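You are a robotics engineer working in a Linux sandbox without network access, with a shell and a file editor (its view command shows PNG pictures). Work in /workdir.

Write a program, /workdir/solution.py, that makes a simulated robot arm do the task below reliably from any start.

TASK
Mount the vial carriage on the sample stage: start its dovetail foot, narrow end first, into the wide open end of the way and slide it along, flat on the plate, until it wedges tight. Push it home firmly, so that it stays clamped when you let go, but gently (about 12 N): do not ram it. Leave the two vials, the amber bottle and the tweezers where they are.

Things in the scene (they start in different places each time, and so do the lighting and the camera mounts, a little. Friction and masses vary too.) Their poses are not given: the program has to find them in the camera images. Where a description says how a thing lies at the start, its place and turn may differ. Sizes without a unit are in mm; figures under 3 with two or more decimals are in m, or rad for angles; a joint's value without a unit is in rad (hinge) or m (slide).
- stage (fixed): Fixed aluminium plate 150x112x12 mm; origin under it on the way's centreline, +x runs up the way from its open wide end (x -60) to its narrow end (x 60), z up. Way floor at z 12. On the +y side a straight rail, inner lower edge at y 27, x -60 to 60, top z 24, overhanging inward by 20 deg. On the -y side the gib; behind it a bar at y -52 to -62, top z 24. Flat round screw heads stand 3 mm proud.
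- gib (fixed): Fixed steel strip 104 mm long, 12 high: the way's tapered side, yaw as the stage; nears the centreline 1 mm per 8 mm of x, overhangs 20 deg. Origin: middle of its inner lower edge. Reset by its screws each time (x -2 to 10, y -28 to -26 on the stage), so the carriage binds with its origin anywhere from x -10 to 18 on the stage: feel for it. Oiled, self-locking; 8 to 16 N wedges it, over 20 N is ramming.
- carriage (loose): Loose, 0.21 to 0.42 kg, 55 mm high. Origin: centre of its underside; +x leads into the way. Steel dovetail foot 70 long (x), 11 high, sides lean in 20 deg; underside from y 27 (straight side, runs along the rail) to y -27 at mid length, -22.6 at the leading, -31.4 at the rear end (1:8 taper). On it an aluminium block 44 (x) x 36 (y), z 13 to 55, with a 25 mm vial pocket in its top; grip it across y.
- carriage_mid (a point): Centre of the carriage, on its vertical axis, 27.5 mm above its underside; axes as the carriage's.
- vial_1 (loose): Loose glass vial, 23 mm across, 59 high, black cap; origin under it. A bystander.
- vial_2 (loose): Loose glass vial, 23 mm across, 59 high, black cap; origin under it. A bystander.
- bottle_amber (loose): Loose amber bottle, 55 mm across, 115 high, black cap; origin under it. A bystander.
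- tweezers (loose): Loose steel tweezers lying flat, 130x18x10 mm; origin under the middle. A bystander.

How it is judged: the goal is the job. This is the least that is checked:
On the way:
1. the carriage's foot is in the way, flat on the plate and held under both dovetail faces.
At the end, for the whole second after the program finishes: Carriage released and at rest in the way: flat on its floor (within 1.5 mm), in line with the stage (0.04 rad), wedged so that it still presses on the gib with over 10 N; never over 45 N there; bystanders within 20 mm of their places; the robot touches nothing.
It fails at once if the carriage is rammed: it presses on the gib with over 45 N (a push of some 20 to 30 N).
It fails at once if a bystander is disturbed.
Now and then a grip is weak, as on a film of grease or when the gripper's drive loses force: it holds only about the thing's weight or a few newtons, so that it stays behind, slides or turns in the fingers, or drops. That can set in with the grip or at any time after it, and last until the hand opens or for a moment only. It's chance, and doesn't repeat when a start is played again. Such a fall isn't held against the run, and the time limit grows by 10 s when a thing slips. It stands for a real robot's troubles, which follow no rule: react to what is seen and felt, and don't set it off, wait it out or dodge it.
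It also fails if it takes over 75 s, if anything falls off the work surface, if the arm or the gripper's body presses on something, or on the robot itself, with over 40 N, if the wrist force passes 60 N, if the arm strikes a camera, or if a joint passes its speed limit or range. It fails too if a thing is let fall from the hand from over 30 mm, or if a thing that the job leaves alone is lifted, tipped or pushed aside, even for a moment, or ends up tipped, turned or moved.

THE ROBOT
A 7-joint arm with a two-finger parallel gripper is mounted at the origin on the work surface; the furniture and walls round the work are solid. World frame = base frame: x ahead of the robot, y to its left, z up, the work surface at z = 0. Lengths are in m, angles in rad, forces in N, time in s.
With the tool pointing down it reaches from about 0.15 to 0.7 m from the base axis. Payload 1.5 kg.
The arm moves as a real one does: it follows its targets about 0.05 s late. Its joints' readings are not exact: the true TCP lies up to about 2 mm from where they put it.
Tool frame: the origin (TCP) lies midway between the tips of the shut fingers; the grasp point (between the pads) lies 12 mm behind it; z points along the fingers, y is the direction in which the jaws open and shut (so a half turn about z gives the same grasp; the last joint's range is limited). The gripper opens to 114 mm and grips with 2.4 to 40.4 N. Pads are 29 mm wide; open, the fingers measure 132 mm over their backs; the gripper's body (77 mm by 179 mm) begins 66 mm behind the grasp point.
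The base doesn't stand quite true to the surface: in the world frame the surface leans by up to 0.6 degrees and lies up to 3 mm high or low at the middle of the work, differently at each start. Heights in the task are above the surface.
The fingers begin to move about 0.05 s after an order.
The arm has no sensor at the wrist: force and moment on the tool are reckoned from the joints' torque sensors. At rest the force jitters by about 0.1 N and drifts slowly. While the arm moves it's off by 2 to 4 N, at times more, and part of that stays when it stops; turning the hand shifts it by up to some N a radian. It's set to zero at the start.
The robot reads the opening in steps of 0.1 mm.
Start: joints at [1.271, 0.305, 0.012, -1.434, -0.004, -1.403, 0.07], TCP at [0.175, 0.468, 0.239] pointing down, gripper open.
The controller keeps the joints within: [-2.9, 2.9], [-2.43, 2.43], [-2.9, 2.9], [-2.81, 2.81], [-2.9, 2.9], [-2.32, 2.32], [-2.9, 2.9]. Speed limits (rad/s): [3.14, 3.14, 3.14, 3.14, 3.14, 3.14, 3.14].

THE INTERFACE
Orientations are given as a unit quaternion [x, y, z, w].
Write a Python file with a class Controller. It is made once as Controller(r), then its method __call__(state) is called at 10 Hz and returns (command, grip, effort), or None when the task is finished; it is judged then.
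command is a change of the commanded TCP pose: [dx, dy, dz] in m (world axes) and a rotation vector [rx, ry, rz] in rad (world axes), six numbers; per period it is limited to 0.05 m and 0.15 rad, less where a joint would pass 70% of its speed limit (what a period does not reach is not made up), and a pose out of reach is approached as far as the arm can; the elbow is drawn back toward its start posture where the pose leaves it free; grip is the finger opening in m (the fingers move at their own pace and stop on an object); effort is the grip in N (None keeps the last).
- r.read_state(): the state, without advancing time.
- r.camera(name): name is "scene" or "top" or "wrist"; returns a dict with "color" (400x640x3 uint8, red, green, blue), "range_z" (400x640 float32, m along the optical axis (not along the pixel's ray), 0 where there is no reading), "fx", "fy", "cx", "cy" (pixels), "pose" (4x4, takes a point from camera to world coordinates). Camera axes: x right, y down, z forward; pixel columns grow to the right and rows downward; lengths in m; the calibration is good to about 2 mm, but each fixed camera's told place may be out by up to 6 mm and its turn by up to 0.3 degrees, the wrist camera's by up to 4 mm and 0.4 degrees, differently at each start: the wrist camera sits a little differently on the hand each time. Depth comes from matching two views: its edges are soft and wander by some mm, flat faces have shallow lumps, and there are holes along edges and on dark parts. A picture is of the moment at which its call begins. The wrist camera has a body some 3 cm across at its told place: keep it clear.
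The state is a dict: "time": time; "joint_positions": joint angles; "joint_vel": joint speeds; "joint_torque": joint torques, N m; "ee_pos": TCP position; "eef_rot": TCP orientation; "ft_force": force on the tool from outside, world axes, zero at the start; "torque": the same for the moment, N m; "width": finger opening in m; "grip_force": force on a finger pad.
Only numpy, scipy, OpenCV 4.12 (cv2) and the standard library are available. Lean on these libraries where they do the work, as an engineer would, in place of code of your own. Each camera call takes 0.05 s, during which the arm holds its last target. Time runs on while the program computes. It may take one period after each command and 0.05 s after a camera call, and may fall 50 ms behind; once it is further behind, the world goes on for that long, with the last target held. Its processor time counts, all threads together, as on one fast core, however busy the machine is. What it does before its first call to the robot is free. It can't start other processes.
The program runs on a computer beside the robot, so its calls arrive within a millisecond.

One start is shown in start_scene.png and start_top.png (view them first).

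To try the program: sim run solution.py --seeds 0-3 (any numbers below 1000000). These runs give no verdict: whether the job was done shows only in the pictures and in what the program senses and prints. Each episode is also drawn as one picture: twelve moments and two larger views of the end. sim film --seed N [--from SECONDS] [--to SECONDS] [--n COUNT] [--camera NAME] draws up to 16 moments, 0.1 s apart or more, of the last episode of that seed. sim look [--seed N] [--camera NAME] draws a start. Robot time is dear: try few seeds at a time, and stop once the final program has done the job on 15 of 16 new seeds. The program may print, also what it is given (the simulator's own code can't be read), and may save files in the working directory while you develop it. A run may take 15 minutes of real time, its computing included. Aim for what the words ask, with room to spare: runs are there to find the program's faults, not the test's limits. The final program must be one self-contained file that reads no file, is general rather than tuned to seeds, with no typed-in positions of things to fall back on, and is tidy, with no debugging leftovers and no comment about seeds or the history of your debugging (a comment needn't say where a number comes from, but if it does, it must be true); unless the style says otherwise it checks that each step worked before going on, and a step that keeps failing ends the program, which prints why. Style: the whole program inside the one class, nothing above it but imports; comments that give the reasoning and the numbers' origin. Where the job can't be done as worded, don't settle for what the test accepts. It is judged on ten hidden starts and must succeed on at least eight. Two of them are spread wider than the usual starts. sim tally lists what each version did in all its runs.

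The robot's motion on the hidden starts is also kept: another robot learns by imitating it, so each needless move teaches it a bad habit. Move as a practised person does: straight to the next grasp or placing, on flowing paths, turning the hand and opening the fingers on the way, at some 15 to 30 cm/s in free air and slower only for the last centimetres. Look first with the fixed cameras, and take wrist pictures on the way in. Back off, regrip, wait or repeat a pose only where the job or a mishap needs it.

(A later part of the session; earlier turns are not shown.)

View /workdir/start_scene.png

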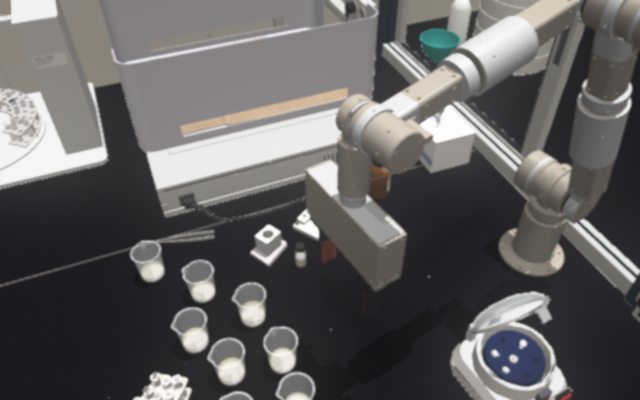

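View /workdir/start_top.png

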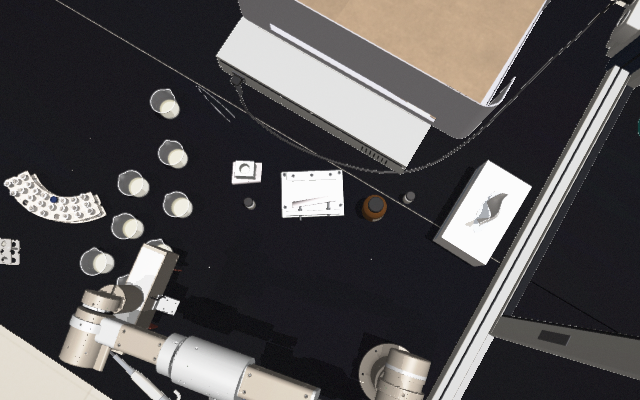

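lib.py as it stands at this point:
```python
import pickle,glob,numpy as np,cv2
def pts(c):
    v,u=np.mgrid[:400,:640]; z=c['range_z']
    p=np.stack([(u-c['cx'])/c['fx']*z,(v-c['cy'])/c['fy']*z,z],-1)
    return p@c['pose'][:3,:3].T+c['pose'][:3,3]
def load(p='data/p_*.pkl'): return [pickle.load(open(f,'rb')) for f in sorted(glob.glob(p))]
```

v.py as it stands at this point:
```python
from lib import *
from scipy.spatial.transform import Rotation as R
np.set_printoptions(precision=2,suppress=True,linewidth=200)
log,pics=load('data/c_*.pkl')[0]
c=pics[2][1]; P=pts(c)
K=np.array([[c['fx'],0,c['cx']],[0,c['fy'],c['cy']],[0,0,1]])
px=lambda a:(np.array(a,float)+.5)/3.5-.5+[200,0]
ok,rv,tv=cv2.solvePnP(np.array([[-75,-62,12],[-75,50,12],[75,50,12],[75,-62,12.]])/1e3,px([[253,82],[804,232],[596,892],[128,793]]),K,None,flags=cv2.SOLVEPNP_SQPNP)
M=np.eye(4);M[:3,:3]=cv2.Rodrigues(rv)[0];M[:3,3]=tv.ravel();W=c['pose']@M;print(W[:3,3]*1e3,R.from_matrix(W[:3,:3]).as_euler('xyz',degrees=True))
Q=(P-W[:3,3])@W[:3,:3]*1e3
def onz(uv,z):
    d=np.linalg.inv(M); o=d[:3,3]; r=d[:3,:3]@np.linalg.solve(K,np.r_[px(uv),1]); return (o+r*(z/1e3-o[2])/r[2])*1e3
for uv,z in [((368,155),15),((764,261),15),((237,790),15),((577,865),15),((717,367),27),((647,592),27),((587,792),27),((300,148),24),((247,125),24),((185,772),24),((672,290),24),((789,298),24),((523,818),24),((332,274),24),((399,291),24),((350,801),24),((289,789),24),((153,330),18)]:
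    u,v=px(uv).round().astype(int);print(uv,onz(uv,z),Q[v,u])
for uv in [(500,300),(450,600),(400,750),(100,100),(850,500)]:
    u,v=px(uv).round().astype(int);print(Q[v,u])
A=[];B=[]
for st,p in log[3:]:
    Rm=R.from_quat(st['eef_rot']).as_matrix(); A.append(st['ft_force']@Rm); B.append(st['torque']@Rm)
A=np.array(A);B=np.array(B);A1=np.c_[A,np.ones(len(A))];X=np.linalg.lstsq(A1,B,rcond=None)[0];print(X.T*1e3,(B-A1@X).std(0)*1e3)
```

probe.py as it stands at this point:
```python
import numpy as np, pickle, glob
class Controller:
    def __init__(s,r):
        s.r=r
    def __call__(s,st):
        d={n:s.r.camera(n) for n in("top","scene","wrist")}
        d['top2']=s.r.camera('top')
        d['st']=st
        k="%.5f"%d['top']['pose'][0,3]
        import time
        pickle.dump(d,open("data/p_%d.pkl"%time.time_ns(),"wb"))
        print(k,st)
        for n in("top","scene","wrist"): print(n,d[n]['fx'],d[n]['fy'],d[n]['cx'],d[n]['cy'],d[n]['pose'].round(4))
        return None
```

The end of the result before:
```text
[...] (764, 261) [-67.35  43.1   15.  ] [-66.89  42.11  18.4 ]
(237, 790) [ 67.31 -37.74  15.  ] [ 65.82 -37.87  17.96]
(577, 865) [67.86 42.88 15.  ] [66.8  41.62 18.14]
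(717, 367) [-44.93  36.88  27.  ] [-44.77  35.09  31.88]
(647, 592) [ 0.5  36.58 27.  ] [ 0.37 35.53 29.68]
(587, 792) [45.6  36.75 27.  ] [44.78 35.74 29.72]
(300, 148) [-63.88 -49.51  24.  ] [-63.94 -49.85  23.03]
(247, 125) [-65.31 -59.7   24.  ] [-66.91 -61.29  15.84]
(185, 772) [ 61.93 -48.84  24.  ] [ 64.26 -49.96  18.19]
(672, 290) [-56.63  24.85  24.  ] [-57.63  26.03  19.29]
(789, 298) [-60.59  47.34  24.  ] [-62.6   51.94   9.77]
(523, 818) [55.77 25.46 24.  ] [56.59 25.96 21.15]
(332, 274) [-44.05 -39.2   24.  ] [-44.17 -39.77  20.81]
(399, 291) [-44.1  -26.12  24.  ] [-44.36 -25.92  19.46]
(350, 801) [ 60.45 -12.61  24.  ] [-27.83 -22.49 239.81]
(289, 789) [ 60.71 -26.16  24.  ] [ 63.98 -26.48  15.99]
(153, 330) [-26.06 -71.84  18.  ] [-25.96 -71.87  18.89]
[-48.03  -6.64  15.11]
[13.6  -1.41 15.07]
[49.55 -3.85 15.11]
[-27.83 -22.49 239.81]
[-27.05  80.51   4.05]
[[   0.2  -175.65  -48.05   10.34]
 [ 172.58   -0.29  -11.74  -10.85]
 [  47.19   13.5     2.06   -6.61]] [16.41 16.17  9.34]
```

```bash
cd /workdir; cat > vis.py <<'E'
import numpy as np, cv2
from scipy.spatial.transform import Rotation
from scipy import ndimage
class V:
    @staticmethod
    def _pose(p=(0,0,0), rotvec=(0,0,0)):
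        T=np.eye(4); T[:3,:3]=cv2.Rodrigues(np.array(rotvec,float))[0]; T[:3,3]=p; return T
    @staticmethod
    def _apply(T,p): return p@T[:3,:3].T+T[:3,3]
    @staticmethod
    def _box(x0,x1,y0,y1,z0,z1):
        return [(x,y,z) for z in (z0,z1) for x,y in ((x0,y0),(x1,y0),(x1,y1),(x0,y1))]
    def _model(self, prisms, step):
        planes, edges, faces = [], [], []
        for v in np.array(prisms,float)/1000:
            quads=[(0,3,2,1),(4,5,6,7)]+[(i,(i+1)%4,(i+1)%4+4,i+4) for i in range(4)]
            part=[]
            for q in quads:
                a,b,c,d=v[list(q)]
                n=np.cross(c-a,d-b); n/=np.linalg.norm(n)
                part.append(np.r_[n,n@a])
                s,t=[np.linspace(.004,L-.004,max(1,int(L/(2*step))))/L if L>.012 else np.array([.5]) for L in (np.linalg.norm(b-a),np.linalg.norm(d-a))]
                s,t=[g.reshape(-1,1) for g in np.meshgrid(s,t)]
                p=(1-t)*(a+s*(b-a))+t*(d+s*(c-d))
                faces.append(np.c_[p,np.tile(n,(len(p),1))])
            planes.append(part)
            for i in range(4):
                for a,b in ((v[i],v[(i+1)%4]),(v[i+4],v[(i+1)%4+4]),(v[i],v[i+4])):
                    L=np.linalg.norm(b-a); k=max(1,int(L/step))
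                    p=a+(np.arange(k)[:,None]+.5)/k*(b-a)
                    edges.append(np.c_[p,np.tile((b-a)/L,(k,1))])
        return dict(planes=np.array(planes),edges=np.vstack(edges),faces=np.vstack(faces))
    @staticmethod
    def _cast(model, origin, rays):
        n,d=model['planes'][...,:3],model['planes'][...,3]
        along=n@rays.T
        t=(d-n@origin)[...,None]/np.where(np.abs(along)<1e-12,1e-12,along)
        enter=np.where(along<0,t,-np.inf).max(1); leave=np.where(along>=0,t,np.inf).min(1)
        return np.where(enter<leave,enter,np.inf).min(0)
    def prep(self,c):
        z=c['range_z']
        pic=dict(c)
        pic['grey']=cv2.cvtColor(c['color'],cv2.COLOR_RGB2GRAY).astype('f4')
        pic['near']=cv2.erode(np.where(z>0,z,9).astype('f4'),np.ones((7,7)))
        pic['f']=np.array([c['fx'],c['fy']]); pic['c']=np.array([c['cx'],c['cy']])
        return pic
    @staticmethod
    def _sample(img,uv,order=1):
        return ndimage.map_coordinates(img,[uv[...,1],uv[...,0]],order=order,mode='constant',cval=np.nan)
    def _fit(self,pic,model,pose,sigma,reaches,dw=1.,dbg=None):
        f,c=pic['f'],pic['c']
        M=np.linalg.inv(pic['pose'])@pose
        moved=np.zeros(6); prior=1/np.array(sigma,float)**2
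        px=lambda p:p[:,:2]/p[:,2:]*f+c
        ray=lambda uv:np.c_[(uv-c)/f,np.ones(len(uv))]
        for reach in reaches:
            R=M[:3,:3]; eye=-M[:3,3]@R; mpp=M[2,3]/f[0]
            e=model['edges']; p=self._apply(M,e[:,:3]); uv=px(p)
            n=np.cross(p,e[:,3:]@R.T); n/=np.linalg.norm(n[:,:2],axis=1)[:,None]+1e-12
            free=[np.isinf(self._cast(model,eye,ray(uv+s*n[:,:2])@R)) for s in (.3,-.3)]
            n*=np.where(free[0],1,-1)[:,None]
            k=(free[0]!=free[1])&(self._sample(pic['near'],uv,0)>p[:,2]-.025)
            q,p,uv,n=e[k,:3],p[k],uv[k],n[k]
            w=int(np.ceil(reach/mpp))+2
            s=np.arange(-w,w+.1,.5)
            g=np.nan_to_num(self._sample(pic['grey'],uv[:,None]+s[:,None]*n[:,None,:2]),nan=255)
            drop=np.maximum(g[:,:-2]-g[:,2:],0); s=s[1:-1]
            score=drop/(g[:,2:]+g[:,:-2]+60)*(np.abs(s)<=w-1.5)*(1-.4*np.abs(s)/w)
            best=score.argmax(1)
            win=drop*(np.abs(s-s[best][:,None])<=1.5)
            re=(win@s)/(win.sum(1)+1e-9)*p[:,2]/f[0]
            found=score.max(1,initial=0)>.1
            ne=n@R
            fa=model['faces']; sight=fa[:,:3]-eye
            k=-(sight*fa[:,3:]).sum(1)>.4*np.linalg.norm(sight,axis=1)
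            fa,sight=fa[k],sight[k]
            fa=fa[self._cast(model,eye,sight)>.999]
            pf=self._apply(M,fa[:,:3]); uf=px(pf); z=self._sample(pic['range_z'],uf,0)
            k=(z>0)&(self._sample(pic['near'],uf,0)>pf[:,2]-.025)
            fa,pf,z=fa[k],pf[k],z[k]
            rf=((pf*(z/pf[:,2]-1)[:,None])@R*fa[:,3:]).sum(1)
            se,sf=.5*mpp,.0005+.003*M[2,3]**2
            J=np.vstack([np.c_[ne,np.cross(q,ne)],np.c_[fa[:,3:],np.cross(fa[:,:3],fa[:,3:])]])
            r=np.r_[re,rf]; sd=np.r_[np.full(len(re),se),np.full(len(rf),sf)]
            base=np.r_[found,np.full(len(rf),dw)]/sd**2
            x=np.zeros(6)
            for scale in (reach/2,reach/4,reach/4):
                W=base/(1+((r-J@x)/np.maximum(scale,1.5*sd))**2)**2
                x=np.linalg.solve(J.T@(J*W[:,None])+np.diag(prior),J.T@(W*r)-prior*moved)
            moved+=x; M=M@self._pose(x[:3],x[3:])
        r=r-J@x
        good=np.exp(-.5*(r/(2*sd))**2)
        ge=(good[:len(re)]*found); gf=good[len(re):]
        if dbg is not None: dbg.update(uv=uv,n=n,re=r[:len(re)],found=found,rf=r[len(re):],fa=fa,q=q)
        return pic['pose']@M,ge.sum()/max(len(ge),20),gf.sum()/max(len(gf),10),len(ge)
    def __init__(self):
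        b=self._box
        self.stage=self._model([b(-75,75,-62,50,0,12),
            [(-60,27,12),(60,27,12),(60,47,12),(-60,47,12),(-60,22.6,24),(60,22.6,24),(60,47,24),(-60,47,24)],
            b(-64,64,-62,-52,12,24),
            [(-48,-42,12),(56,-29,12),(56,-20.5,12),(-48,-33.5,12),(-48,-42,24),(56,-29,24),(56,-16.1,24),(-48,-29.1,24)]],.005)
        self.car=self._model([[(-35,-31.4,0),(35,-22.6,0),(35,27,0),(-35,27,0),(-35,-27.4,11),(35,-18.6,11),(35,23,11),(-35,23,11)],b(-22,22,-18,18,11,55)],.003)
        fa=self.car['faces']; self.car['faces']=fa[(fa[:,2]<.054)|(np.hypot(fa[:,0],fa[:,1])>.0155)]
E
cat > v.py <<'E'
from lib import *
from vis import *
import time
R=Rotation
np.set_printoptions(precision=2,suppress=True,linewidth=200)
log,pics=load('data/c_*.pkl')[0]
v=V()
def show(T): return T[:3,3]*1e3,R.from_matrix(T[:3,:3]).as_euler('xyz',degrees=True)
S0=v._pose([.4007,.199,.003],[0,0,np.radians(-103.7)])
for i in range(6):
  for dw in(1,0):
    d={};t=time.time();pic=v.prep(pics[i][1]);o=v._fit(pic,v.stage,S0,[.02]*3+[.1]*3,[.008,.004,.002,.002],dw,d)
    print(i,dw,show(o[0]),np.array(o[1:]),'%.3f'%(time.time()-t),np.median(d['re'])*1e3,np.median(d['rf'])*1e3)
    if i==2 and dw==1: S=o[0]
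out=[]
for i in(2,3):
  pic=v.prep(pics[i][1]);S=v._fit(pic,v.stage,S0,[.02]*3+[.1]*3,[.008,.004,.002,.002])[0]
  row=[]
  for z in(15,24):
    xs,ys=np.meshgrid(np.arange(-85,85,.2),np.arange(60,-75,-.2))
    p=v._apply(np.linalg.inv(pic['pose'])@S,np.stack([xs,ys,xs*0+z],-1)/1e3);uv=(p[...,:2]/p[...,2:]*pic['f']+pic['c']).astype('f4')
    im=cv2.remap(pic['color'][...,::-1],uv[...,0],uv[...,1],cv2.INTER_CUBIC)
    if z==24:
        h=v._apply(np.linalg.inv(S),pts(pic))[...,2].astype('f4');h=cv2.remap(h,uv[...,0],uv[...,1],1)
        im=(im*.5+.5*cv2.applyColorMap(np.clip(h/.03*255,0,255).astype('u1'),cv2.COLORMAP_TURBO)).astype('u1')
    for x in range(-80,85,10): im[:,(x+85)*5]=(255,128,0) if x else (0,0,255)
    for y in range(-70,60,10): im[(60-y)*5]=(255,128,0) if y else (0,0,255)
    row.append(im)
  out.append(np.hstack(row))
cv2.imwrite('a.png',np.vstack(out))
Q=v._apply(np.linalg.inv(S0),pts(pics[5][1]));m=(Q[...,2]>.052)&(Q[...,2]<.07)&(abs(Q[...,1])<.04)&(Q[...,0]<-.08);print('vial',Q[m].mean(0)*1e3)
for yaw in range(0,360,45):
  for i in (4,):
    pic=v.prep(pics[i][1]);P=pts(pic)[195,382]
    o=v._fit(pic,v.car,v._pose([P[0],P[1],.003],[0,0,np.radians(yaw)]),[.02]*3+[.02,.02,1],[.016,.012,.008,.004,.002,.002])
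    print(yaw,show(o[0]),np.array(o[1:]))
E
python3 v.py
```

View /workdir/a.png

```text
0 1 (array([398.27, 197.11,   3.83]), array([  -1.34,   -0.16, -104.09])) [ 0.99  0.85 58.  ] 0.007 -0.06600814249338759 0.08519530134704673
0 0 (array([397.02, 197.94,   5.72]), array([  -2.07,   -0.77, -104.49])) [ 0.99  0.71 57.  ] 0.005 -0.0036323582055694512 -1.3418248602364609
1 1 (array([399.31, 199.  ,   4.41]), array([  -0.9 ,    0.29, -103.71])) [  0.68   0.78 102.  ] 0.005 -0.33811982484930786 0.214498225396552
1 0 (array([400.42, 198.68,   0.13]), array([  -1.41,   -1.45, -103.89])) [  0.95   0.06 101.  ] 0.005 -0.0020337336706886355 4.536383611517033
2 1 (array([399.76, 198.86,   4.32]), array([  -0.61,    0.05, -103.73])) [  0.56   0.79 101.  ] 0.005 -0.181701249547873 0.15610418644687424
2 0 (array([401.04, 199.03,   0.3 ]), array([  -1.74,   -1.98, -104.26])) [  0.81   0.1  101.  ] 0.005 -0.010233899040282577 4.506584113666586
3 1 (array([400.69, 200.19,   4.7 ]), array([  -0.84,    0.58, -103.32])) [  0.5    0.83 101.  ] 0.005 -0.5804931674904152 0.1164081774689722
3 0 (array([396.55, 200.63,   2.4 ]), array([   1.2 ,    4.74, -104.2 ])) [  0.79   0.29 100.  ] 0.005 -0.009543333760902493 3.081086254459152
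4 1 (array([400.04, 198.37,   6.  ]), array([  -0.14,    0.34, -103.59])) [ 0.7   0.78 60.  ] 0.004 -0.037256878848365975 0.32009005075462077
4 0 (array([399.47, 194.2 ,  -1.61]), array([  -0.29,   -0.04, -103.68])) [ 0.92  0.01 59.  ] 0.004 -0.0011233010179629948 7.78654732883079
5 1 (array([401.04, 198.37,   4.74]), array([  -1.32,    0.45, -103.69])) [ 0.82  0.83 84.  ] 0.004 -0.24987704720231685 0.2775901757649767
5 0 (array([400.58, 197.17,   1.37]), array([  -0.76,   -0.37, -103.73])) [ 0.96  0.1  81.  ] 0.004 -0.01758557238847323 3.758294892666421
vial [-121.69  -29.35   60.56]
0 (array([527.79, 324.91,   5.33]), array([-0.59,  1.01,  1.39])) [ 0.18  0.53 91.  ]
45 (array([525.51, 331.49,   5.11]), array([ 0.36,  0.51, 41.79])) [ 0.99  0.94 89.  ]
90 (array([533.66, 328.76,   5.36]), array([ 0.09,  0.56, 98.82])) [ 0.29  0.49 76.  ]
135 (array([523.6 , 319.  ,   5.13]), array([  0.1 ,  -0.29, 131.89])) [ 0.59  0.46 73.  ]
180 (array([528.34, 323.67,   4.72]), array([  0.05,  -0.68, 176.62])) [ 0.19  0.49 85.  ]
225 (array([525.6 , 331.36,   5.21]), array([  -0.1 ,   -0.52, -138.18])) [ 0.7   0.77 90.  ]
270 (array([531.49, 328.13,   5.31]), array([ -0.74,  -0.88, -85.14])) [ 0.21  0.46 79.  ]
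315 (array([525.07, 320.33,   4.83]), array([ -0.48,   0.48, -48.4 ])) [ 0.42  0.45 59.  ]
```

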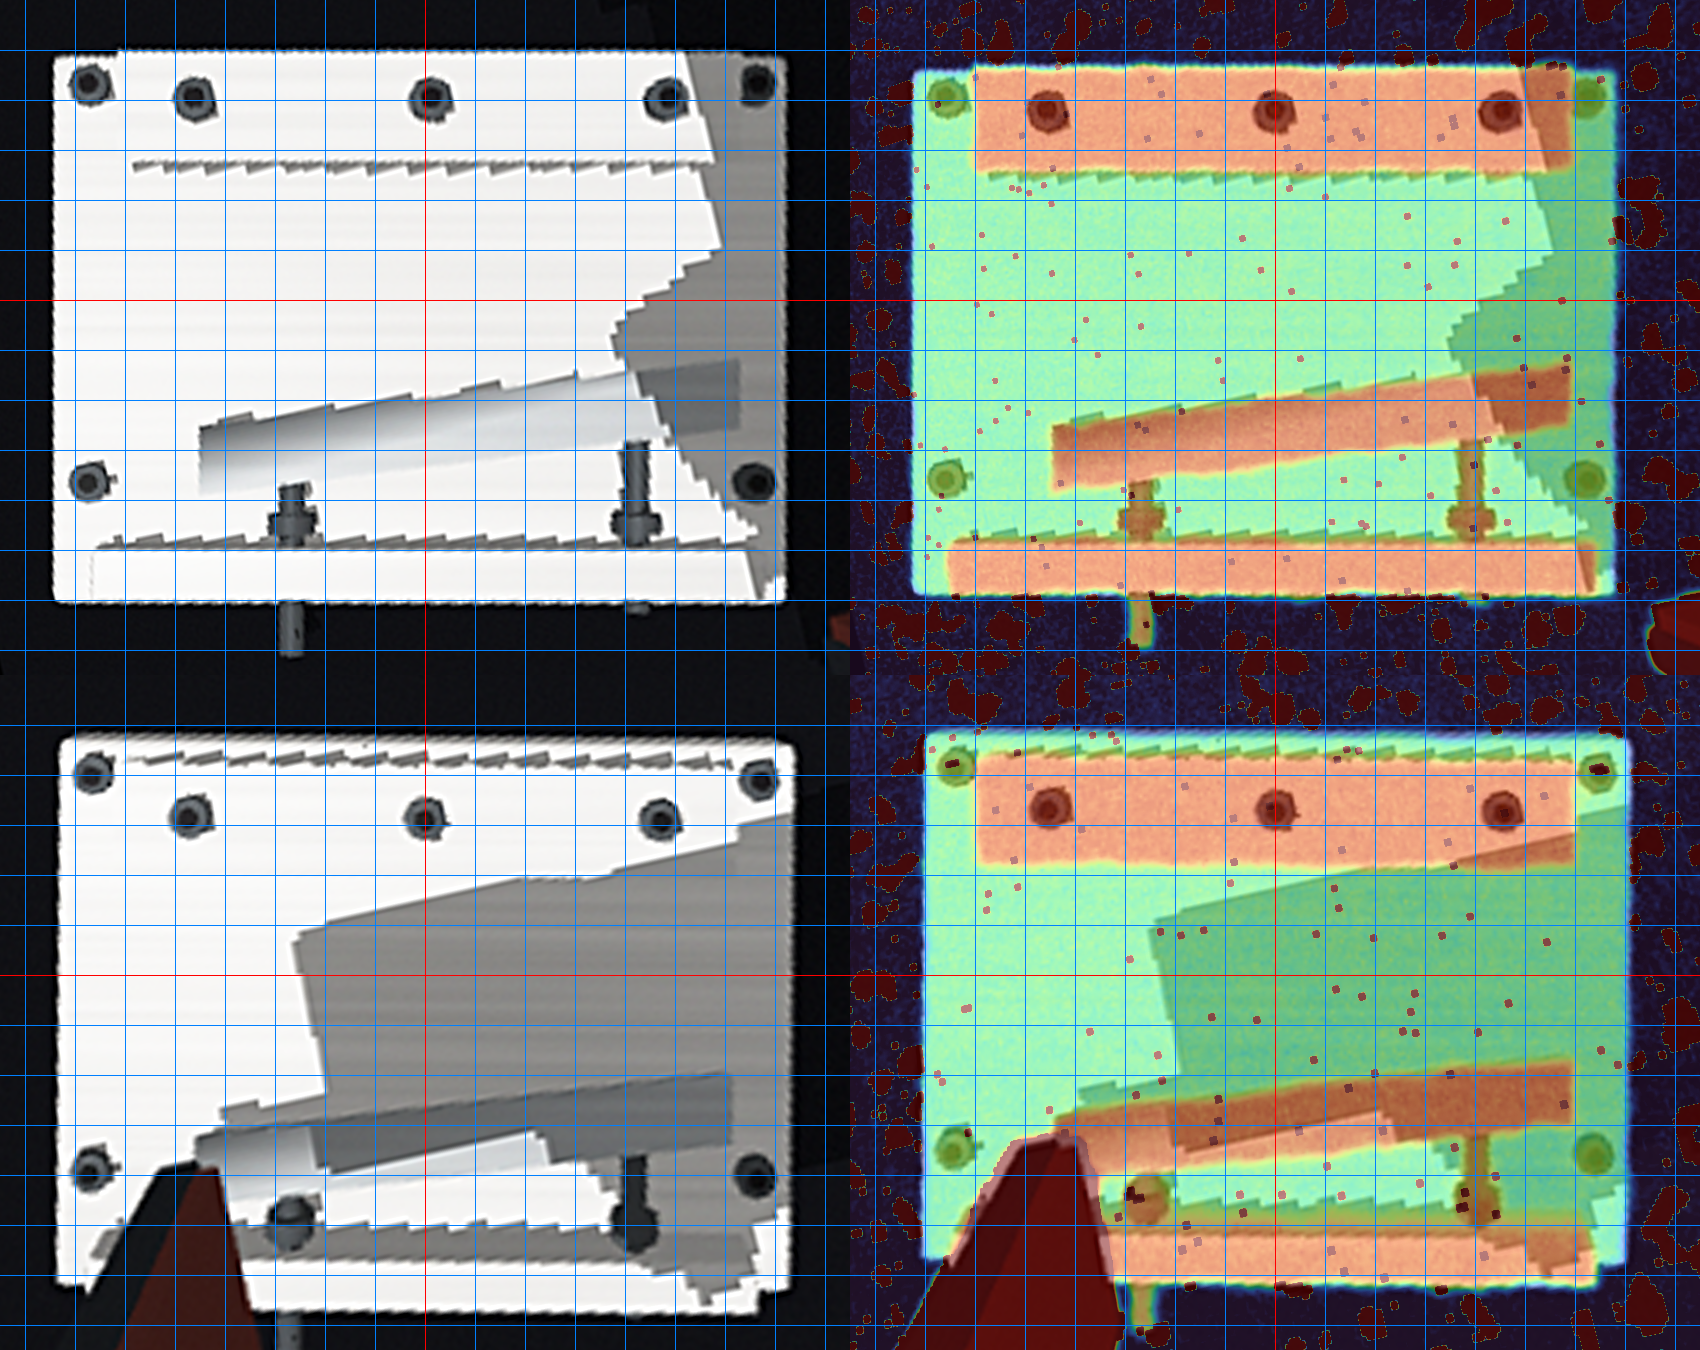

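```bash
cd /workdir; cat > v.py <<'E'
from lib import *
from vis import *
R=Rotation
np.set_printoptions(precision=2,suppress=True,linewidth=200)
log,pics=load('data/c_*.pkl')[0]
v=V()
def show(T): return T[:3,3]*1e3,R.from_matrix(T[:3,:3]).as_euler('xyz',degrees=True)
S0=v._pose([.4007,.199,.003],[0,0,np.radians(-103.7)])
SC=np.array([[-67,40,15],[67,40,15],[-67,-40,15],[67,-40,15],[-45,34,27],[0,34,27],[45,34,27]])/1e3
for i in(1,2,3):
  pic=v.prep(pics[i][1]);S=v._fit(pic,v.stage,S0,[.02]*3+[.1]*3,[.008,.004,.002,.002])[0]@v._pose([0,.003,0])
  M=np.linalg.inv(pic['pose'])@S;p=v._apply(M,SC);uv=p[:,:2]/p[:,2:]*pic['f']+pic['c']
  o=[]
  for u in uv:
    u0=u.round().astype(int);w=pic['grey'][u0[1]-4:u0[1]+5,u0[0]-4:u0[0]+5]
    big=cv2.resize(w,None,fx=8,fy=8,interpolation=cv2.INTER_CUBIC);b=cv2.GaussianBlur(big,(0,0),12)
    yy,xx=np.unravel_index(b[12:-12,12:-12].argmin(),(48,48));o.append(u0-4+(np.array([xx,yy])+12.5)/8-.5)
  o=np.array(o)
  K=np.array([[pic['fx'],0,pic['cx']],[0,pic['fy'],pic['cy']],[0,0,1]])
  # keep depth-fitted tilt/height; solve shift, yaw, scale
  eye=np.linalg.inv(M)[:3,3];r=np.c_[(o-pic['c'])/pic['f'],np.ones(7)]@M[:3,:3];q=eye+r*((SC[:,2]-eye[2])/r[:,2])[:,None]
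  print(q[:,:2].T*1e3)
  A,_=cv2.estimateAffinePartial2D(SC[:,:2]*1e3,q[:,:2]*1e3);print('scale',np.hypot(*A[0,:2]).round(4),A[:,2])
  S=S@v._pose(np.r_[A[:,2]/1e3,0],[0,0,A[1,0]]);M=np.linalg.inv(pic['pose'])@S
  Q=v._apply(np.linalg.inv(S),pts(pic))*1e3
  def at(p,img): p=v._apply(M,p/1e3);return v._sample(img,p[...,:2]/p[...,2:]*pic['f']+pic['c'])
  def edge(img,ax,c,rng,z):
    s=np.arange(c-5,c+5,.1);t=np.linspace(*rng,30);a,b=np.meshgrid(s,t)
    p=np.stack([a,b,a*0+z] if ax==0 else [b,a,a*0+z],-1);g=np.median(at(p,img),0);m=(g[:8].mean()+g[-8:].mean())/2
    return round(s[np.abs(g-m).argmin()],1)
  H=Q[...,2];G=pic['grey']
  print('eye',np.linalg.inv(M)[:3,3]*1e3)
  print('plate x',edge(G,0,-75,(-30,20),12),edge(G,0,75,(-30,20),12),'y',edge(G,1,48,(-72,-63),12),edge(G,1,-64,(-74,-70),12),edge(G,1,-64,(-20,40),12),edge(G,1,48,(-20,40),12))
  print('lip',edge(H,1,22,(-50,50),24),'railout',edge(H,1,43,(-50,50),24),'bar',edge(H,1,-52,(-10,30),24),edge(H,1,-62,(-10,30),24),'barx',edge(H,0,-65,(-59,-55),24),edge(H,0,65,(-59,-55),24),'railx',edge(H,0,-60,(26,32),24),edge(H,0,60,(26,32),24))
  print('gib',edge(H,1,-24,(-1,1),24),edge(H,1,-37,(-1,1),24),edge(H,0,-45,(-38,-32),24),edge(H,0,59,(-26,-20),24))
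# pads
def T(st):
    M=np.eye(4);M[:3,:3]=R.from_quat(st['eef_rot']).as_matrix();M[:3,3]=st['ee_pos'];return M
for L in (48,50,52,54):
 for th in (3,4,5):
  sc=[];off=[]
  for d in load():
    pic=v.prep(d['wrist']);c=pic['color'].astype('f4');pic['grey']=np.clip(3*(c[...,0]-1.3*c[...,1]),0,255)
    pic['near']=pic['near']*0+9
    w=d['st']['width']*500
    m=v._model([v._box(-14.5,14.5,w,w+th,-L,0),v._box(-14.5,14.5,-w-th,-w,-L,0)],.003)
    dd={}
    o=v._fit(pic,m,T(d['st']),[.01]*3+[.002]*3,[.008,.004,.002,.001,.001],1,dd);sc.append(o[1:]+(np.std(dd['re'][dd['found']])*1e3,));X=np.linalg.inv(T(d['st']))@o[0];off.append(np.r_[show(X)])
  print(L,th,np.mean(sc,0),np.mean(off,0))
print(np.array(off))
E
python3 v.py
```

```text
[[-67.11  66.97 -67.16  66.52 -45.22  -0.18  44.58]
 [ 40.49  40.05 -39.56 -39.73  34.38  34.14  34.26]]
scale 0.9989 [-0.26  0.31]
eye [-51.69 -31.02 292.71]
plate x -74.6 74.2 y 46.7 -64.5 -64.6 47.0
lip 22.2 railout 43.4 bar -51.7 -63.0 barx -65.1 65.5 railx -60.4 60.8
gib -23.3 -36.3 -44.4 59.9
[[-67.52  66.45 -67.57  66.48 -45.48  -0.52  44.46]
 [ 40.48  40.36 -39.46 -39.62  34.5   34.41  34.36]]
scale 0.9998 [-0.54  0.43]
eye [-30.04 -23.68 236.7 ]
plate x -74.4 74.1 y 46.7 -64.5 -64.6 47.3
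lip 22.3 railout 43.2 bar -51.3 -63.1 barx -65.2 65.7 railx -59.7 59.9
gib -22.5 -36.2 -44.0 59.7
[[-67.05  66.85 -67.34  66.13 -45.03  -0.11  44.74]
 [ 37.38  37.26 -43.   -43.13  31.43  31.66  31.57]]
scale 1.0001 [-0.29 -2.69]
eye [  4.99  75.57 252.62]
plate x -74.2 74.5 y 47.0 -64.1 -68.9 46.8
lip 21.6 railout 43.6 bar -49.8 -62.4 barx -64.4 64.5 railx -59.7 60.1
gib -23.5 -36.9 -49.6 60.0
48 3 [  0.67   0.86 104.     0.57] [-1.79  0.25 -1.46  0.01 -0.02  0.  ]
48 4 [  0.55   0.37 104.     0.7 ] [-2.95  0.29  0.56  0.01 -0.01 -0.02]
48 5 [  0.44   0.28 104.     0.7 ] [-2.45  0.14  1.84  0.01 -0.   -0.01]
50 3 [  0.56   0.85 104.     0.56] [-1.78  0.2   0.58  0.06 -0.02 -0.02]
50 4 [  0.44   0.46 104.     0.73] [-2.42  0.32  2.21  0.01 -0.01 -0.01]
50 5 [  0.43   0.45 104.     0.47] [-1.87  0.26  1.6   0.01 -0.01  0.01]
52 3 [  0.49   0.83 108.     0.68] [-1.77  0.22  2.08  0.03 -0.01 -0.01]
52 4 [  0.44   0.53 108.     0.78] [-2.58  0.31  2.38  0.01 -0.01  0.01]
52 5 [  0.42   0.55 108.     0.37] [-2.2   0.16  1.37  0.01 -0.01  0.02]
54 3 [  0.47   0.77 112.     0.7 ] [-1.76  0.24  3.    0.02 -0.01 -0.  ]
54 4 [  0.42   0.64 112.     0.62] [-2.21  0.34  1.95 -0.   -0.01  0.02]
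54 5 [  0.41   0.56 112.     0.38] [-2.31  0.03  0.56  0.01 -0.01  0.01]
[[-1.52 -1.08  2.98  0.1  -0.03 -0.14]
 [-1.69  0.68 -1.18 -0.15  0.01  0.15]
 [-2.37  0.9  -2.46 -0.1   0.03  0.11]
 [-3.27 -0.41  3.92 -0.03 -0.03  0.2 ]
 [-0.89  1.11 -0.   -0.02  0.    0.06]
 [-1.8  -0.57  2.14  0.12 -0.03 -0.21]
 [-3.05  0.32  1.5   0.09 -0.   -0.08]
 [-3.88 -0.75 -2.42  0.03 -0.01 -0.05]]
```

```bash
cd /workdir; cat > v.py <<'E'
from lib import *
from vis import *
from scipy.optimize import minimize
R=Rotation
np.set_printoptions(precision=2,suppress=True,linewidth=200)
log,pics=load('data/c_*.pkl')[0]
v=V()
def show(T): return T[:3,3]*1e3,R.from_matrix(T[:3,:3]).as_euler('xyz',degrees=True)
def T(st):
    M=np.eye(4);M[:3,:3]=R.from_quat(st['eef_rot']).as_matrix();M[:3,3]=st['ee_pos'];return M
D=[]
for st,c in [(d['st'],d['wrist']) for d in load()]+[(p[0],p[1]) for p in pics[1:]]:
    pic=v.prep(c);c=pic['color'].astype('f4');pic['grey']=np.clip(3*(c[...,0]-1.3*c[...,1]),0,255);pic['near']=pic['near']*0+9;D.append((st,pic))
def run(hw,L,th,g):
  out=[]
  for st,pic in D:
    w=st['width']*500+g
    m=v._model([v._box(-hw,hw,w,w+th,-L,0),v._box(-hw,hw,-w-th,-w,-L,0)],.003)
    dd={}
    o=v._fit(pic,m,T(st),[.01]*3+[.002]*3,[.008,.004,.002,.001,.001],1,dd);X=np.linalg.inv(T(st))@o[0]
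    out.append((np.r_[o[1:3],np.r_[show(X)]],dd,pic))
  return out
res=[]
for hw in(13,13.5,14,14.5):
 for L in(44,46,48,50):
  for th in(2.5,3,3.5,4):
   for g in (0,):
    o=np.array([a[0] for a in run(hw,L,th,g)[:8:2]]).mean(0);res.append((o[0]+o[1],hw,L,th,g,o))
res.sort(key=lambda a:-a[0])
for r in res[:8]:print(r)
o=run(*res[0][1:5])
print(np.array([a[0] for a in o]))
ims=[]
for a,dd,pic in (o[0],o[3],o[11]):
    im=cv2.resize(cv2.convertScaleAbs(pic['color'][210:350,170:490,::-1],alpha=2),None,fx=4,fy=4,interpolation=cv2.INTER_CUBIC)
    for u in dd['uv']: cv2.circle(im,tuple(((u-[170,210]+.5)*4).astype(int)),1,(0,255,0),-1)
    ims.append(im)
cv2.imwrite('a.png',np.vstack(ims))
E
python3 v.py
```

View /workdir/a.png

```text
(np.float64(1.8733156222097178), 13.5, 48, 2.5, 0, array([ 0.96,  0.91,  0.51,  0.79, -1.27,  0.03, -0.02, -0.01]))
(np.float64(1.8560704413248486), 13.5, 48, 3, 0, array([ 0.94,  0.91,  0.12,  0.78, -0.63,  0.06, -0.03, -0.  ]))
(np.float64(1.8387589148235548), 13, 48, 3, 0, array([ 0.96,  0.88,  0.38,  0.81, -0.71,  0.06, -0.02, -0.02]))
(np.float64(1.824837849515521), 13, 48, 2.5, 0, array([ 0.9 ,  0.92,  0.86,  0.81, -1.33,  0.03, -0.01, -0.03]))
(np.float64(1.794210780775515), 14, 48, 2.5, 0, array([ 0.88,  0.92,  0.17,  0.78, -1.26,  0.03,  0.  ,  0.  ]))
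(np.float64(1.7909652998298613), 13.5, 50, 2.5, 0, array([ 0.89,  0.9 ,  0.5 ,  0.72,  0.5 ,  0.09, -0.02, -0.04]))
(np.float64(1.7685230832889116), 13.5, 46, 3, 0, array([ 0.91,  0.86,  0.15,  0.82, -2.32,  0.01, -0.01,  0.01]))
(np.float64(1.7667868078938813), 13.5, 46, 2.5, 0, array([ 0.86,  0.9 ,  0.54,  0.77, -3.21,  0.05, -0.  , -0.02]))
[[ 0.96  0.91  0.34  0.77 -3.4   0.06 -0.02  0.01]
 [ 0.95  0.91 -2.74  0.63 -1.46 -0.14 -0.    0.19]
 [ 0.96  0.95 -2.    1.16 -2.87  0.17 -0.02 -0.08]
 [ 0.96  0.93 -1.47 -2.45 -2.42  0.02 -0.04 -0.03]
 [ 0.95  0.86  2.89  0.99 -0.05 -0.12 -0.01  0.12]
 [ 0.97  0.95  0.02  1.38 -4.77  0.01 -0.04  0.  ]
 [ 0.97  0.92  0.79  0.22  1.25  0.02 -0.02 -0.1 ]
 [ 0.96  0.9  -0.02 -0.84 -2.74 -0.01 -0.05 -0.05]
 [ 0.95  0.93 -1.99  1.16 -2.8   0.18 -0.05 -0.07]
 [ 0.96  0.92 -2.03  1.18 -2.88  0.1  -0.03 -0.1 ]
 [ 0.96  0.92 -2.03  1.13 -2.87  0.18 -0.03 -0.08]
 [ 0.95  0.92 -1.89  1.16 -3.16  0.15 -0.04  0.03]
 [ 0.96  0.88 -1.75  1.2  -3.26  0.11 -0.02 -0.07]]
```

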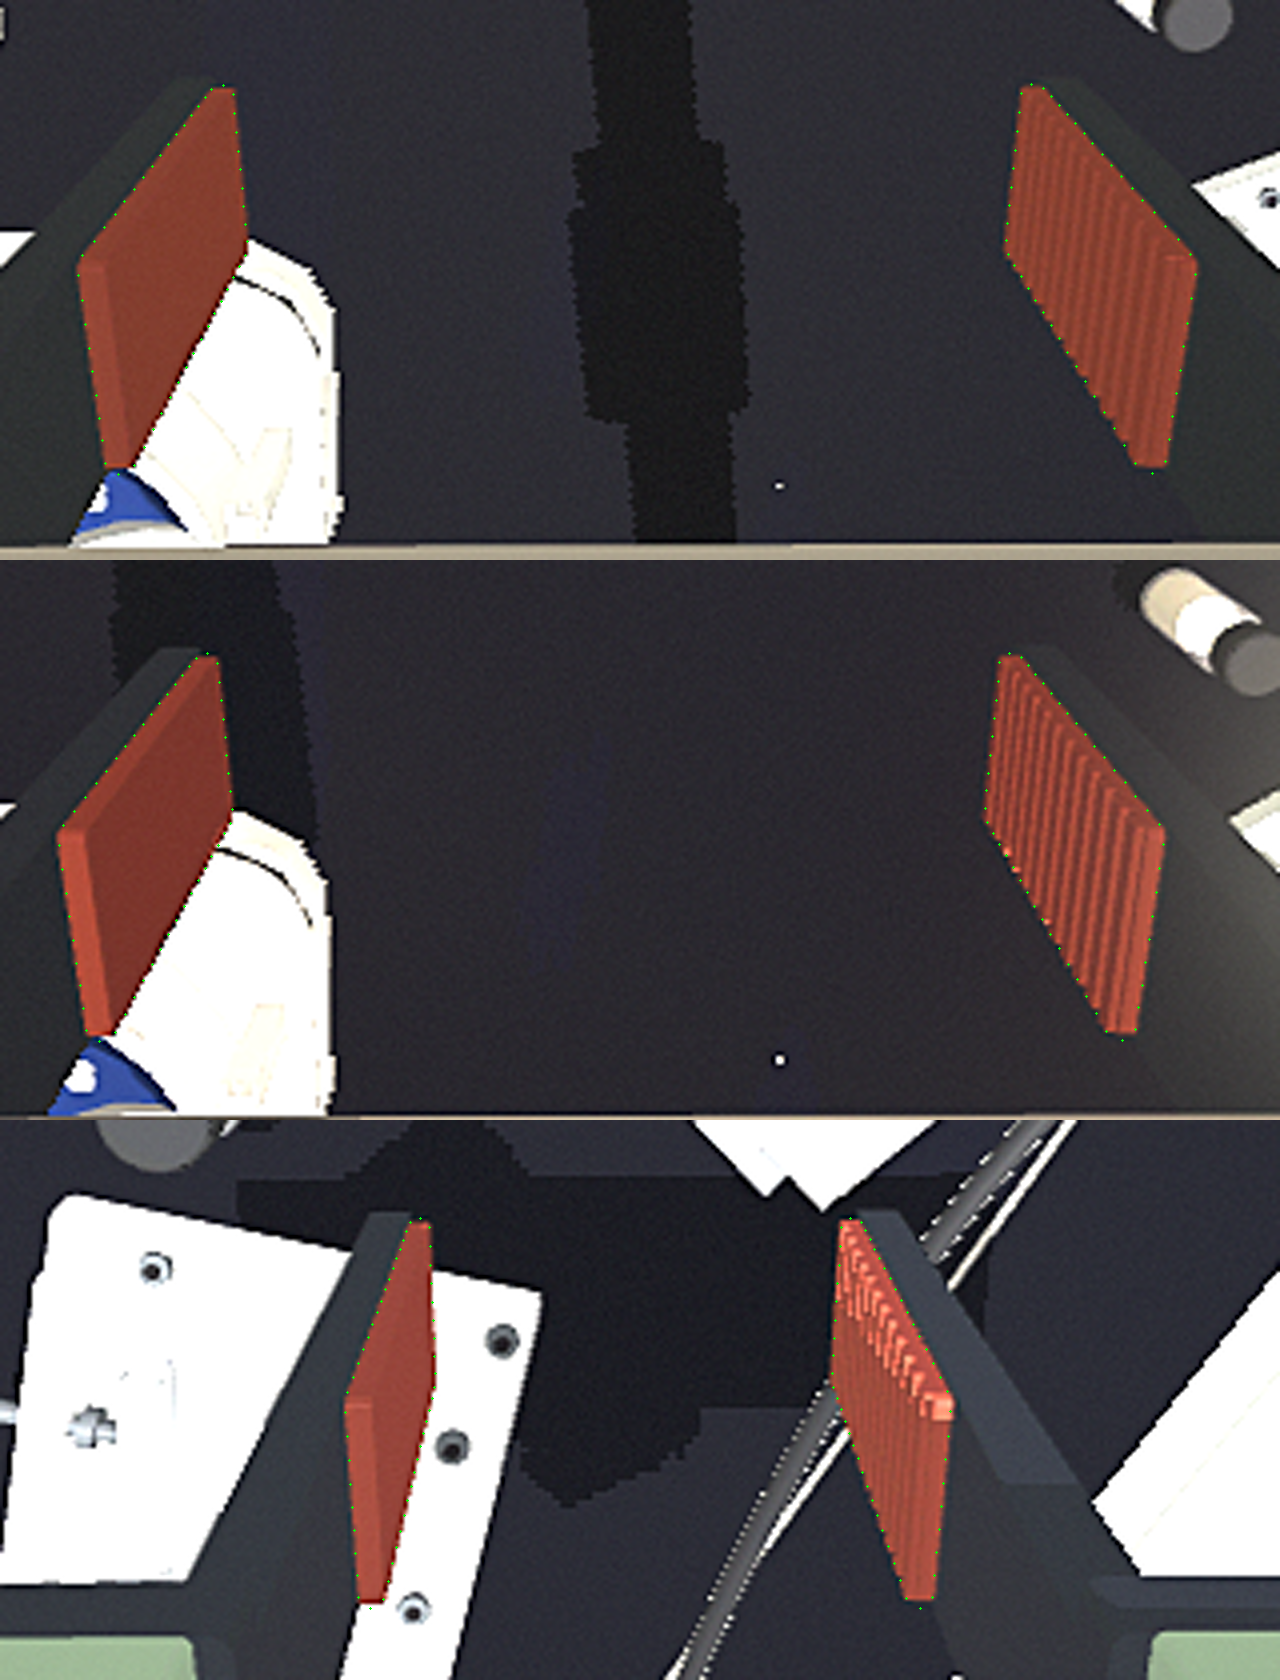

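```bash
cd /workdir; cat > probe.py <<'E'
import numpy as np, pickle, time
class Controller:
    def __init__(s,r): s.r=r
    def __call__(s,st):
        d={n:s.r.camera(n) for n in("wrist","top")}
        d['st']=st
        k="%.5f"%d['top']['pose'][0,3]
        pickle.dump(d,open("data/p_%d.pkl"%time.time_ns(),"wb"))
        print("key",k)
E
sim run probe.py --seeds 8-39 | grep -E "^seed|key" | paste - - > keys.txt; head -3 keys.txt
cat > vis2.py <<'E'
from vis import *
class V2(V):
    def __init__(self):
        super().__init__()
        b=self._box
        self.stage=self._model([b(-75,75,-65,47,0,0)[:4]+b(-74.4,74.4,-64.5,46.6,12,12)[4:],
            b(-60,60,27,43,12,12)[:4]+b(-60,60,22.6,43,24,24)[4:],
            b(-65,65,-62,-52,12,24),
            [(-48,-42,12),(56,-29,12),(56,-20.5,12),(-48,-33.5,12),(-48,-42,24),(56,-29,24),(56,-16.1,24),(-48,-29.1,24)]],.005)
    def survey(self,pic):
        v,u=np.mgrid[:400,:640];z=pic['range_z']
        P=self._apply(pic['pose'],np.stack([(u-pic['cx'])/pic['fx']*z,(v-pic['cy'])/pic['fy']*z,z],-1))
        ok=(z>0)&(np.hypot(P[...,0],P[...,1])<.75)
        q=P[ok&(np.abs(P[...,2])<.02)][::7]
        for _ in range(3):
            A=np.c_[q[:,:2],np.ones(len(q))];pl=np.linalg.lstsq(A,q[:,2],rcond=None)[0];r=np.abs(A@pl-q[:,2]);q=q[r<3*np.median(r)]
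        H=np.where(ok,P[...,2]-P[...,:2]@pl[:2]-pl[2],0)
        bright=pic['grey']>np.median(pic['grey'][ok])+60
        def blobs(m):
            n,lab,st,_=cv2.connectedComponentsWithStats(m.astype('u1'))
            for i in range(1,n):
                if st[i,4]<12: continue
                x,y,w,h=st[i,:4];sl=np.s_[y:y+h,x:x+w];k=(lab[sl]==i)&ok[sl]
                if k.sum()>8: yield P[sl][k],H[sl][k],bright[sl][k]
        zt=lambda xy:np.dot(xy,pl[:2])+pl[2]
        S=[];C=[];Vs=[]
        m=cv2.morphologyEx((bright&(H<.035)).astype('u1'),cv2.MORPH_CLOSE,np.ones((5,5)));m=cv2.morphologyEx(m,cv2.MORPH_OPEN,np.ones((5,5)))
        for p,h,_ in blobs(m):
            c,sz,a=cv2.minAreaRect(p[:,:2].astype('f4'))
            if .13<max(sz)<.19 and .09<min(sz)<.15:
                for k in range(4):
                    T=self._pose([*c,zt(c)],[0,0,np.radians(a+90*k)])@self._pose([0,.009,0])
                    S.append(self._fit(pic,self.stage,T,[.02,.02,.005,.005,.005,.2],[.012,.006,.004]))
        for p,h,b in blobs(cv2.morphologyEx((H>.032).astype('u1'),cv2.MORPH_OPEN,np.ones((3,3)))):
            c,sz,a=cv2.minAreaRect(p[:,:2].astype('f4'))
            if max(sz)<.035 and h.max()<.075: Vs.append((np.r_[p[:,:2].mean(0),zt(c)],np.array(sz)*1e3,h.max(),b.mean()))
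            if .025<min(sz) and max(sz)<.075 and h.max()<.08 and b.mean()>.5:
                for k in range(8):
                    C.append(self._fit(pic,self.car,self._pose([*c,zt(c)],[0,0,np.radians(a+45*k)]),[.02,.02,.005,.005,.005,1],[.012,.008,.005,.004]))
        return S,C,Vs
E
cat > v.py <<'E'
from lib import *
from vis2 import *
import time
R=Rotation
np.set_printoptions(precision=2,suppress=True,linewidth=200)
v=V2()
keys={l.split()[-1]:l.split()[1] for l in open('keys.txt')}
keys.update({'0.20710':0,'0.21771':1,'0.19051':2,'0.19469':3,'0.21667':4,'0.18350':5,'0.20076':6,'0.20171':7})
yaw=lambda T:np.degrees(np.arctan2(T[1,0],T[0,0]))
for d in load():
    t=time.time();pic=v.prep(d['top']);S,C,Vs=v.survey(pic);t=time.time()-t
    k=lambda o:-o[1]-o[2];S.sort(key=k);C.sort(key=k)
    s=S[0][0];c=C[0][0];Si=np.linalg.inv(s)
    c2=[o for o in C if o[0][:3,0]@c[:3,0]<.9][0]
    vs=sorted([(v._apply(Si,x[0])[:2]*1e3).round().tolist() for x in Vs if np.linalg.norm(x[0]-s[:3,3])<.3])
    print(keys["%.5f"%pic['pose'][0,3]],"%.2f"%t,'S',s[:2,3],int(yaw(s)),np.array(S[0][1:3]),np.array(S[1][1:3]),'C',((Si@c)[:2,3]*1e3).round(),int(yaw(Si@c)),np.array(C[0][1:3]),np.array(c2[1:3]),vs,'%d'%min(np.linalg.norm(x[0]-c[:3,3])*1e3 for x in Vs))
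E
python3 v.py
```

```text
seed 8: ran (1.4 s)	    key 0.18684
seed 9: ran (1.4 s)	    key 0.19000
seed 10: ran (1.4 s)	    key 0.20516
3 0.09 S [0.4 0.2] -85 [0.95 0.92] [0.96 0.85] C [-159.   54.] 84 [0.99 0.9 ] [0.83 0.88] [[-283.0, -14.0], [-166.0, -60.0], [180.0, -5.0]] 114
2 0.07 S [0.43 0.23] -101 [0.98 0.94] [0.98 0.86] C [-205.  123.] -26 [0.97 0.87] [0.78 0.88] [[-138.0, -60.0], [223.0, 18.0]] 134
0 0.10 S [0.41 0.2 ] -103 [0.97 0.93] [0.97 0.84] C [-159.   89.] 145 [0.98 0.85] [0.9  0.84] [[-263.0, -99.0], [-120.0, -34.0], [158.0, 34.0]] 128
1 0.10 S [0.41 0.19] -74 [0.98 0.91] [0.98 0.85] C [-167.   48.] -100 [0.97 0.93] [0.77 0.89] [[-288.0, 43.0], [-165.0, -29.0], [198.0, -55.0]] 77
5 0.11 S [0.41 0.22] -95 [0.97 0.91] [0.97 0.85] C [-131.   28.] 79 [0.97 0.92] [0.82 0.92] [[-292.0, 51.0], [-273.0, -78.0], [-259.0, -64.0], [-161.0, -77.0], [188.0, 30.0]] 108
6 0.06 S [0.41 0.14] -92 [0.98 0.93] [0.98 0.86] C [-181.  -27.] 99 [0.97 0.8 ] [0.74 0.86] [[-227.0, -99.0], [156.0, -39.0]] 86
4 0.10 S [0.43 0.23] -101 [0.98 0.92] [0.99 0.85] C [-166.  -71.] 42 [0.97 0.87] [0.84 0.83] [[-99.0, -102.0], [246.0, 9.0]] 73
7 0.11 S [0.42 0.24] -97 [0.98 0.93] [0.99 0.84] C [-177.  -12.] -12 [0.88 0.78] [0.82 0.67] [[-233.0, -73.0], [-151.0, -105.0], [264.0, -8.0]] 83
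10: 0.09 S [0.42 0.18] -99 [0.97 0.92] [0.98 0.86] C [-148.  -15.] -90 [0.97 0.85] [0.75 0.84] [[-175.0, -96.0], [192.0, 0.0]] 85
8: 0.09 S [0.4  0.19] -79 [0.97 0.94] [0.97 0.87] C [-171.   71.] 13 [0.97 0.9 ] [0.83 0.9 ] [[-296.0, 13.0], [-144.0, 1.0], [163.0, -32.0]] 75
11: 0.13 S [0.38 0.2 ] -103 [0.96 0.92] [0.96 0.85] C [-194.   44.] 34 [0.98 0.75] [0.84 0.75] [[-114.0, -80.0], [168.0, 27.0]] 147
9: 0.09 S [0.39 0.24] -94 [0.96 0.93] [0.96 0.84] C [-134.    7.] 79 [0.98 0.91] [0.82 0.91] [[-241.0, -31.0], [-128.0, 85.0], [286.0, 34.0]] 78
12: 0.09 S [0.34 0.3 ] -98 [0.98 0.94] [0.97 0.86] C [-69. 116.] 76 [0.98 0.83] [0.86 0.85] [[-252.0, 155.0], [-187.0, 12.0], [49.0, 155.0]] 124
13: 0.11 S [0.43 0.18] -96 [0.96 0.92] [0.96 0.86] C [-162.  -59.] 10 [0.99 0.85] [0.85 0.77] [[-235.0, -71.0], [171.0, 7.0]] 74
14: 0.09 S [0.42 0.15] -77 [0.97 0.94] [0.97 0.87] C [-140.  113.] 110 [0.97 0.85] [0.85 0.83] [[-214.0, -20.0], [170.0, -68.0]] 151
15: 0.06 S [0.42 0.18] -102 [0.97 0.92] [0.98 0.85] C [-145.   24.] 40 [0.97 0.93] [0.84 0.92] [[-150.0, -117.0], [185.0, 11.0]] 140
16: 0.09 S [0.41 0.19] -86 [0.97 0.93] [0.97 0.84] C [-195.   93.] 16 [0.97 0.88] [0.9  0.88] [[-286.0, -27.0], [-157.0, 2.0], [199.0, -62.0]] 98
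17: 0.06 S [0.38 0.22] -92 [0.97 0.93] [0.97 0.85] C [-215.  144.] 168 [0.97 0.8 ] [0.82 0.8 ] [[-261.0, -39.0], [-141.0, -49.0], [215.0, 32.0]] 188
18: 0.09 S [0.44 0.25] -101 [0.98 0.93] [0.99 0.89] C [-193.   74.] -134 [0.97 0.81] [0.85 0.79] [[-292.0, 30.0], [-114.0, -82.0], [244.0, 25.0]] 108
19: 0.09 S [0.42 0.18] -102 [0.97 0.93] [0.97 0.87] C [-192.   41.] 93 [0.97 0.92] [0.78 0.88] [[-182.0, -106.0], [219.0, -4.0]] 147
20: 0.12 S [0.4  0.16] -78 [0.96 0.91] [0.96 0.85] C [-136.   33.] -81 [0.97 0.92] [0.79 0.85] [[-184.0, -27.0], [172.0, -57.0]] 77
21: 0.07 S [0.42 0.17] -101 [0.97 0.91] [0.97 0.83] C [-176.  -36.] 152 [0.94 0.91] [0.74 0.86] [[-200.0, -105.0], [192.0, 34.0]] 72
22: 0.11 S [0.41 0.14] -84 [0.96 0.94] [0.97 0.84] C [-144.   67.] 29 [0.94 0.79] [0.8 0.8] [[-224.0, 10.0], [134.0, -58.0]] 97
23: 0.11 S [0.39 0.27] -101 [0.99 0.93] [0.99 0.86] C [-181.  111.] 92 [0.98 0.87] [0.84 0.89] [[-246.0, 48.0], [-198.0, -61.0], [-154.0, -30.0], [266.0, 75.0]] 91
24: 0.05 S [0.35 0.25] -88 [0.97 0.92] [0.97 0.85] C [-129.   79.] -103 [0.98 0.93] [0.82 0.92] [[-267.0, 132.0], [-244.0, 12.0], [-132.0, -7.0], [277.0, 50.0]] 86
25: 0.05 S [0.4  0.12] -92 [0.95 0.93] [0.96 0.88] C [-159.   38.] 36 [0.98 0.91] [0.88 0.89] [[-285.0, -15.0], [125.0, 31.0]] 136
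26: 0.05 S [0.4  0.15] -82 [0.97 0.93] [0.97 0.86] C [-257.   51.] -89 [0.98 0.86] [0.82 0.87] [[-181.0, -7.0], [138.0, -38.0]] 95
39: 0.09 S [0.38 0.24] -93 [0.98 0.92] [0.98 0.84] C [-167.   88.] 142 [0.96 0.93] [0.83 0.84] [[-272.0, 83.0], [-242.0, -33.0], [-158.0, -14.0], [211.0, 28.0]] 102
28: 0.09 S [0.33 0.31] -98 [0.99 0.92] [0.99 0.83] C [ 11. 131.] 114 [0.97 0.87] [0.75 0.8 ] [[-268.0, 128.0], [-245.0, 162.0], [-198.0, 1.0], [-114.0, 10.0]] 174
29: 0.09 S [0.41 0.16] -95 [0.98 0.93] [0.98 0.87] C [-256.    5.] -156 [0.97 0.76] [0.85 0.81] [[-219.0, -65.0], [129.0, -40.0]] 79
31: 0.09 S [0.43 0.13] -89 [0.96 0.95] [0.97 0.87] C [-247.    8.] -167 [0.97 0.91] [0.85 0.92] [[-257.0, -82.0], [124.0, 1.0]] 90
30: 0.10 S [0.4  0.15] -85 [0.97 0.95] [0.97 0.87] C [-181.   30.] -134 [0.98 0.9 ] [0.79 0.92] [[-243.0, -33.0], [114.0, -49.0]] 88
32: 0.09 S [0.4  0.27] -94 [0.98 0.92] [0.98 0.86] C [-174.   53.] 142 [0.96 0.91] [0.89 0.89] [[-291.0, 69.0], [-258.0, 111.0], [-240.0, 76.0], [-214.0, -53.0], [-124.0, -18.0], [249.0, 11.0]] 70
33: 0.12 S [0.38 0.24] -96 [0.99 0.93] [0.99 0.83] C [-104.  108.] -166 [0.97 0.89] [0.88 0.9 ] [[-269.0, 70.0], [-241.0, -55.0], [-231.0, -32.0], [-114.0, -42.0], [254.0, 44.0]] 150
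35: 0.05 S [0.41 0.23] -74 [0.98 0.91] [0.98 0.81] C [-137.  174.] -117 [0.94 0.83] [0.83 0.82] [[-266.0, 28.0], [-175.0, -35.0], [231.0, -114.0]] 120
34: 0.06 S [0.41 0.22] -75 [0.97 0.93] [0.98 0.86] C [-181.   -6.] -31 [0.95 0.86] [0.64 0.92] [[-261.0, 18.0], [-255.0, 33.0], [-122.0, -64.0], [187.0, -71.0]] 82
36: 0.05 S [0.41 0.14] -101 [0.97 0.94] [0.97 0.86] C [-192.   -9.] 122 [0.94 0.85] [0.76 0.87] [[-179.0, -106.0], [147.0, 38.0]] 97
37: 0.07 S [0.4  0.23] -82 [0.97 0.94] [0.98 0.86] C [-144.  103.] -18 [0.98 0.87] [0.83 0.83] [[-261.0, 126.0], [-253.0, 13.0], [-160.0, -42.0], [276.0, -15.0]] 118
38: 0.05 S [0.42 0.17] -84 [0.96 0.91] [0.97 0.84] C [-132.   90.] 84 [0.93 0.84] [0.79 0.87] [[-240.0, -33.0], [140.0, -29.0]] 162
39: 0.11 S [0.4  0.22] -94 [0.96 0.94] [0.97 0.84] C [-181.   12.] 124 [0.97 0.87] [0.72 0.86] [[-258.0, -56.0], [-153.0, -66.0], [213.0, 48.0]] 82
```

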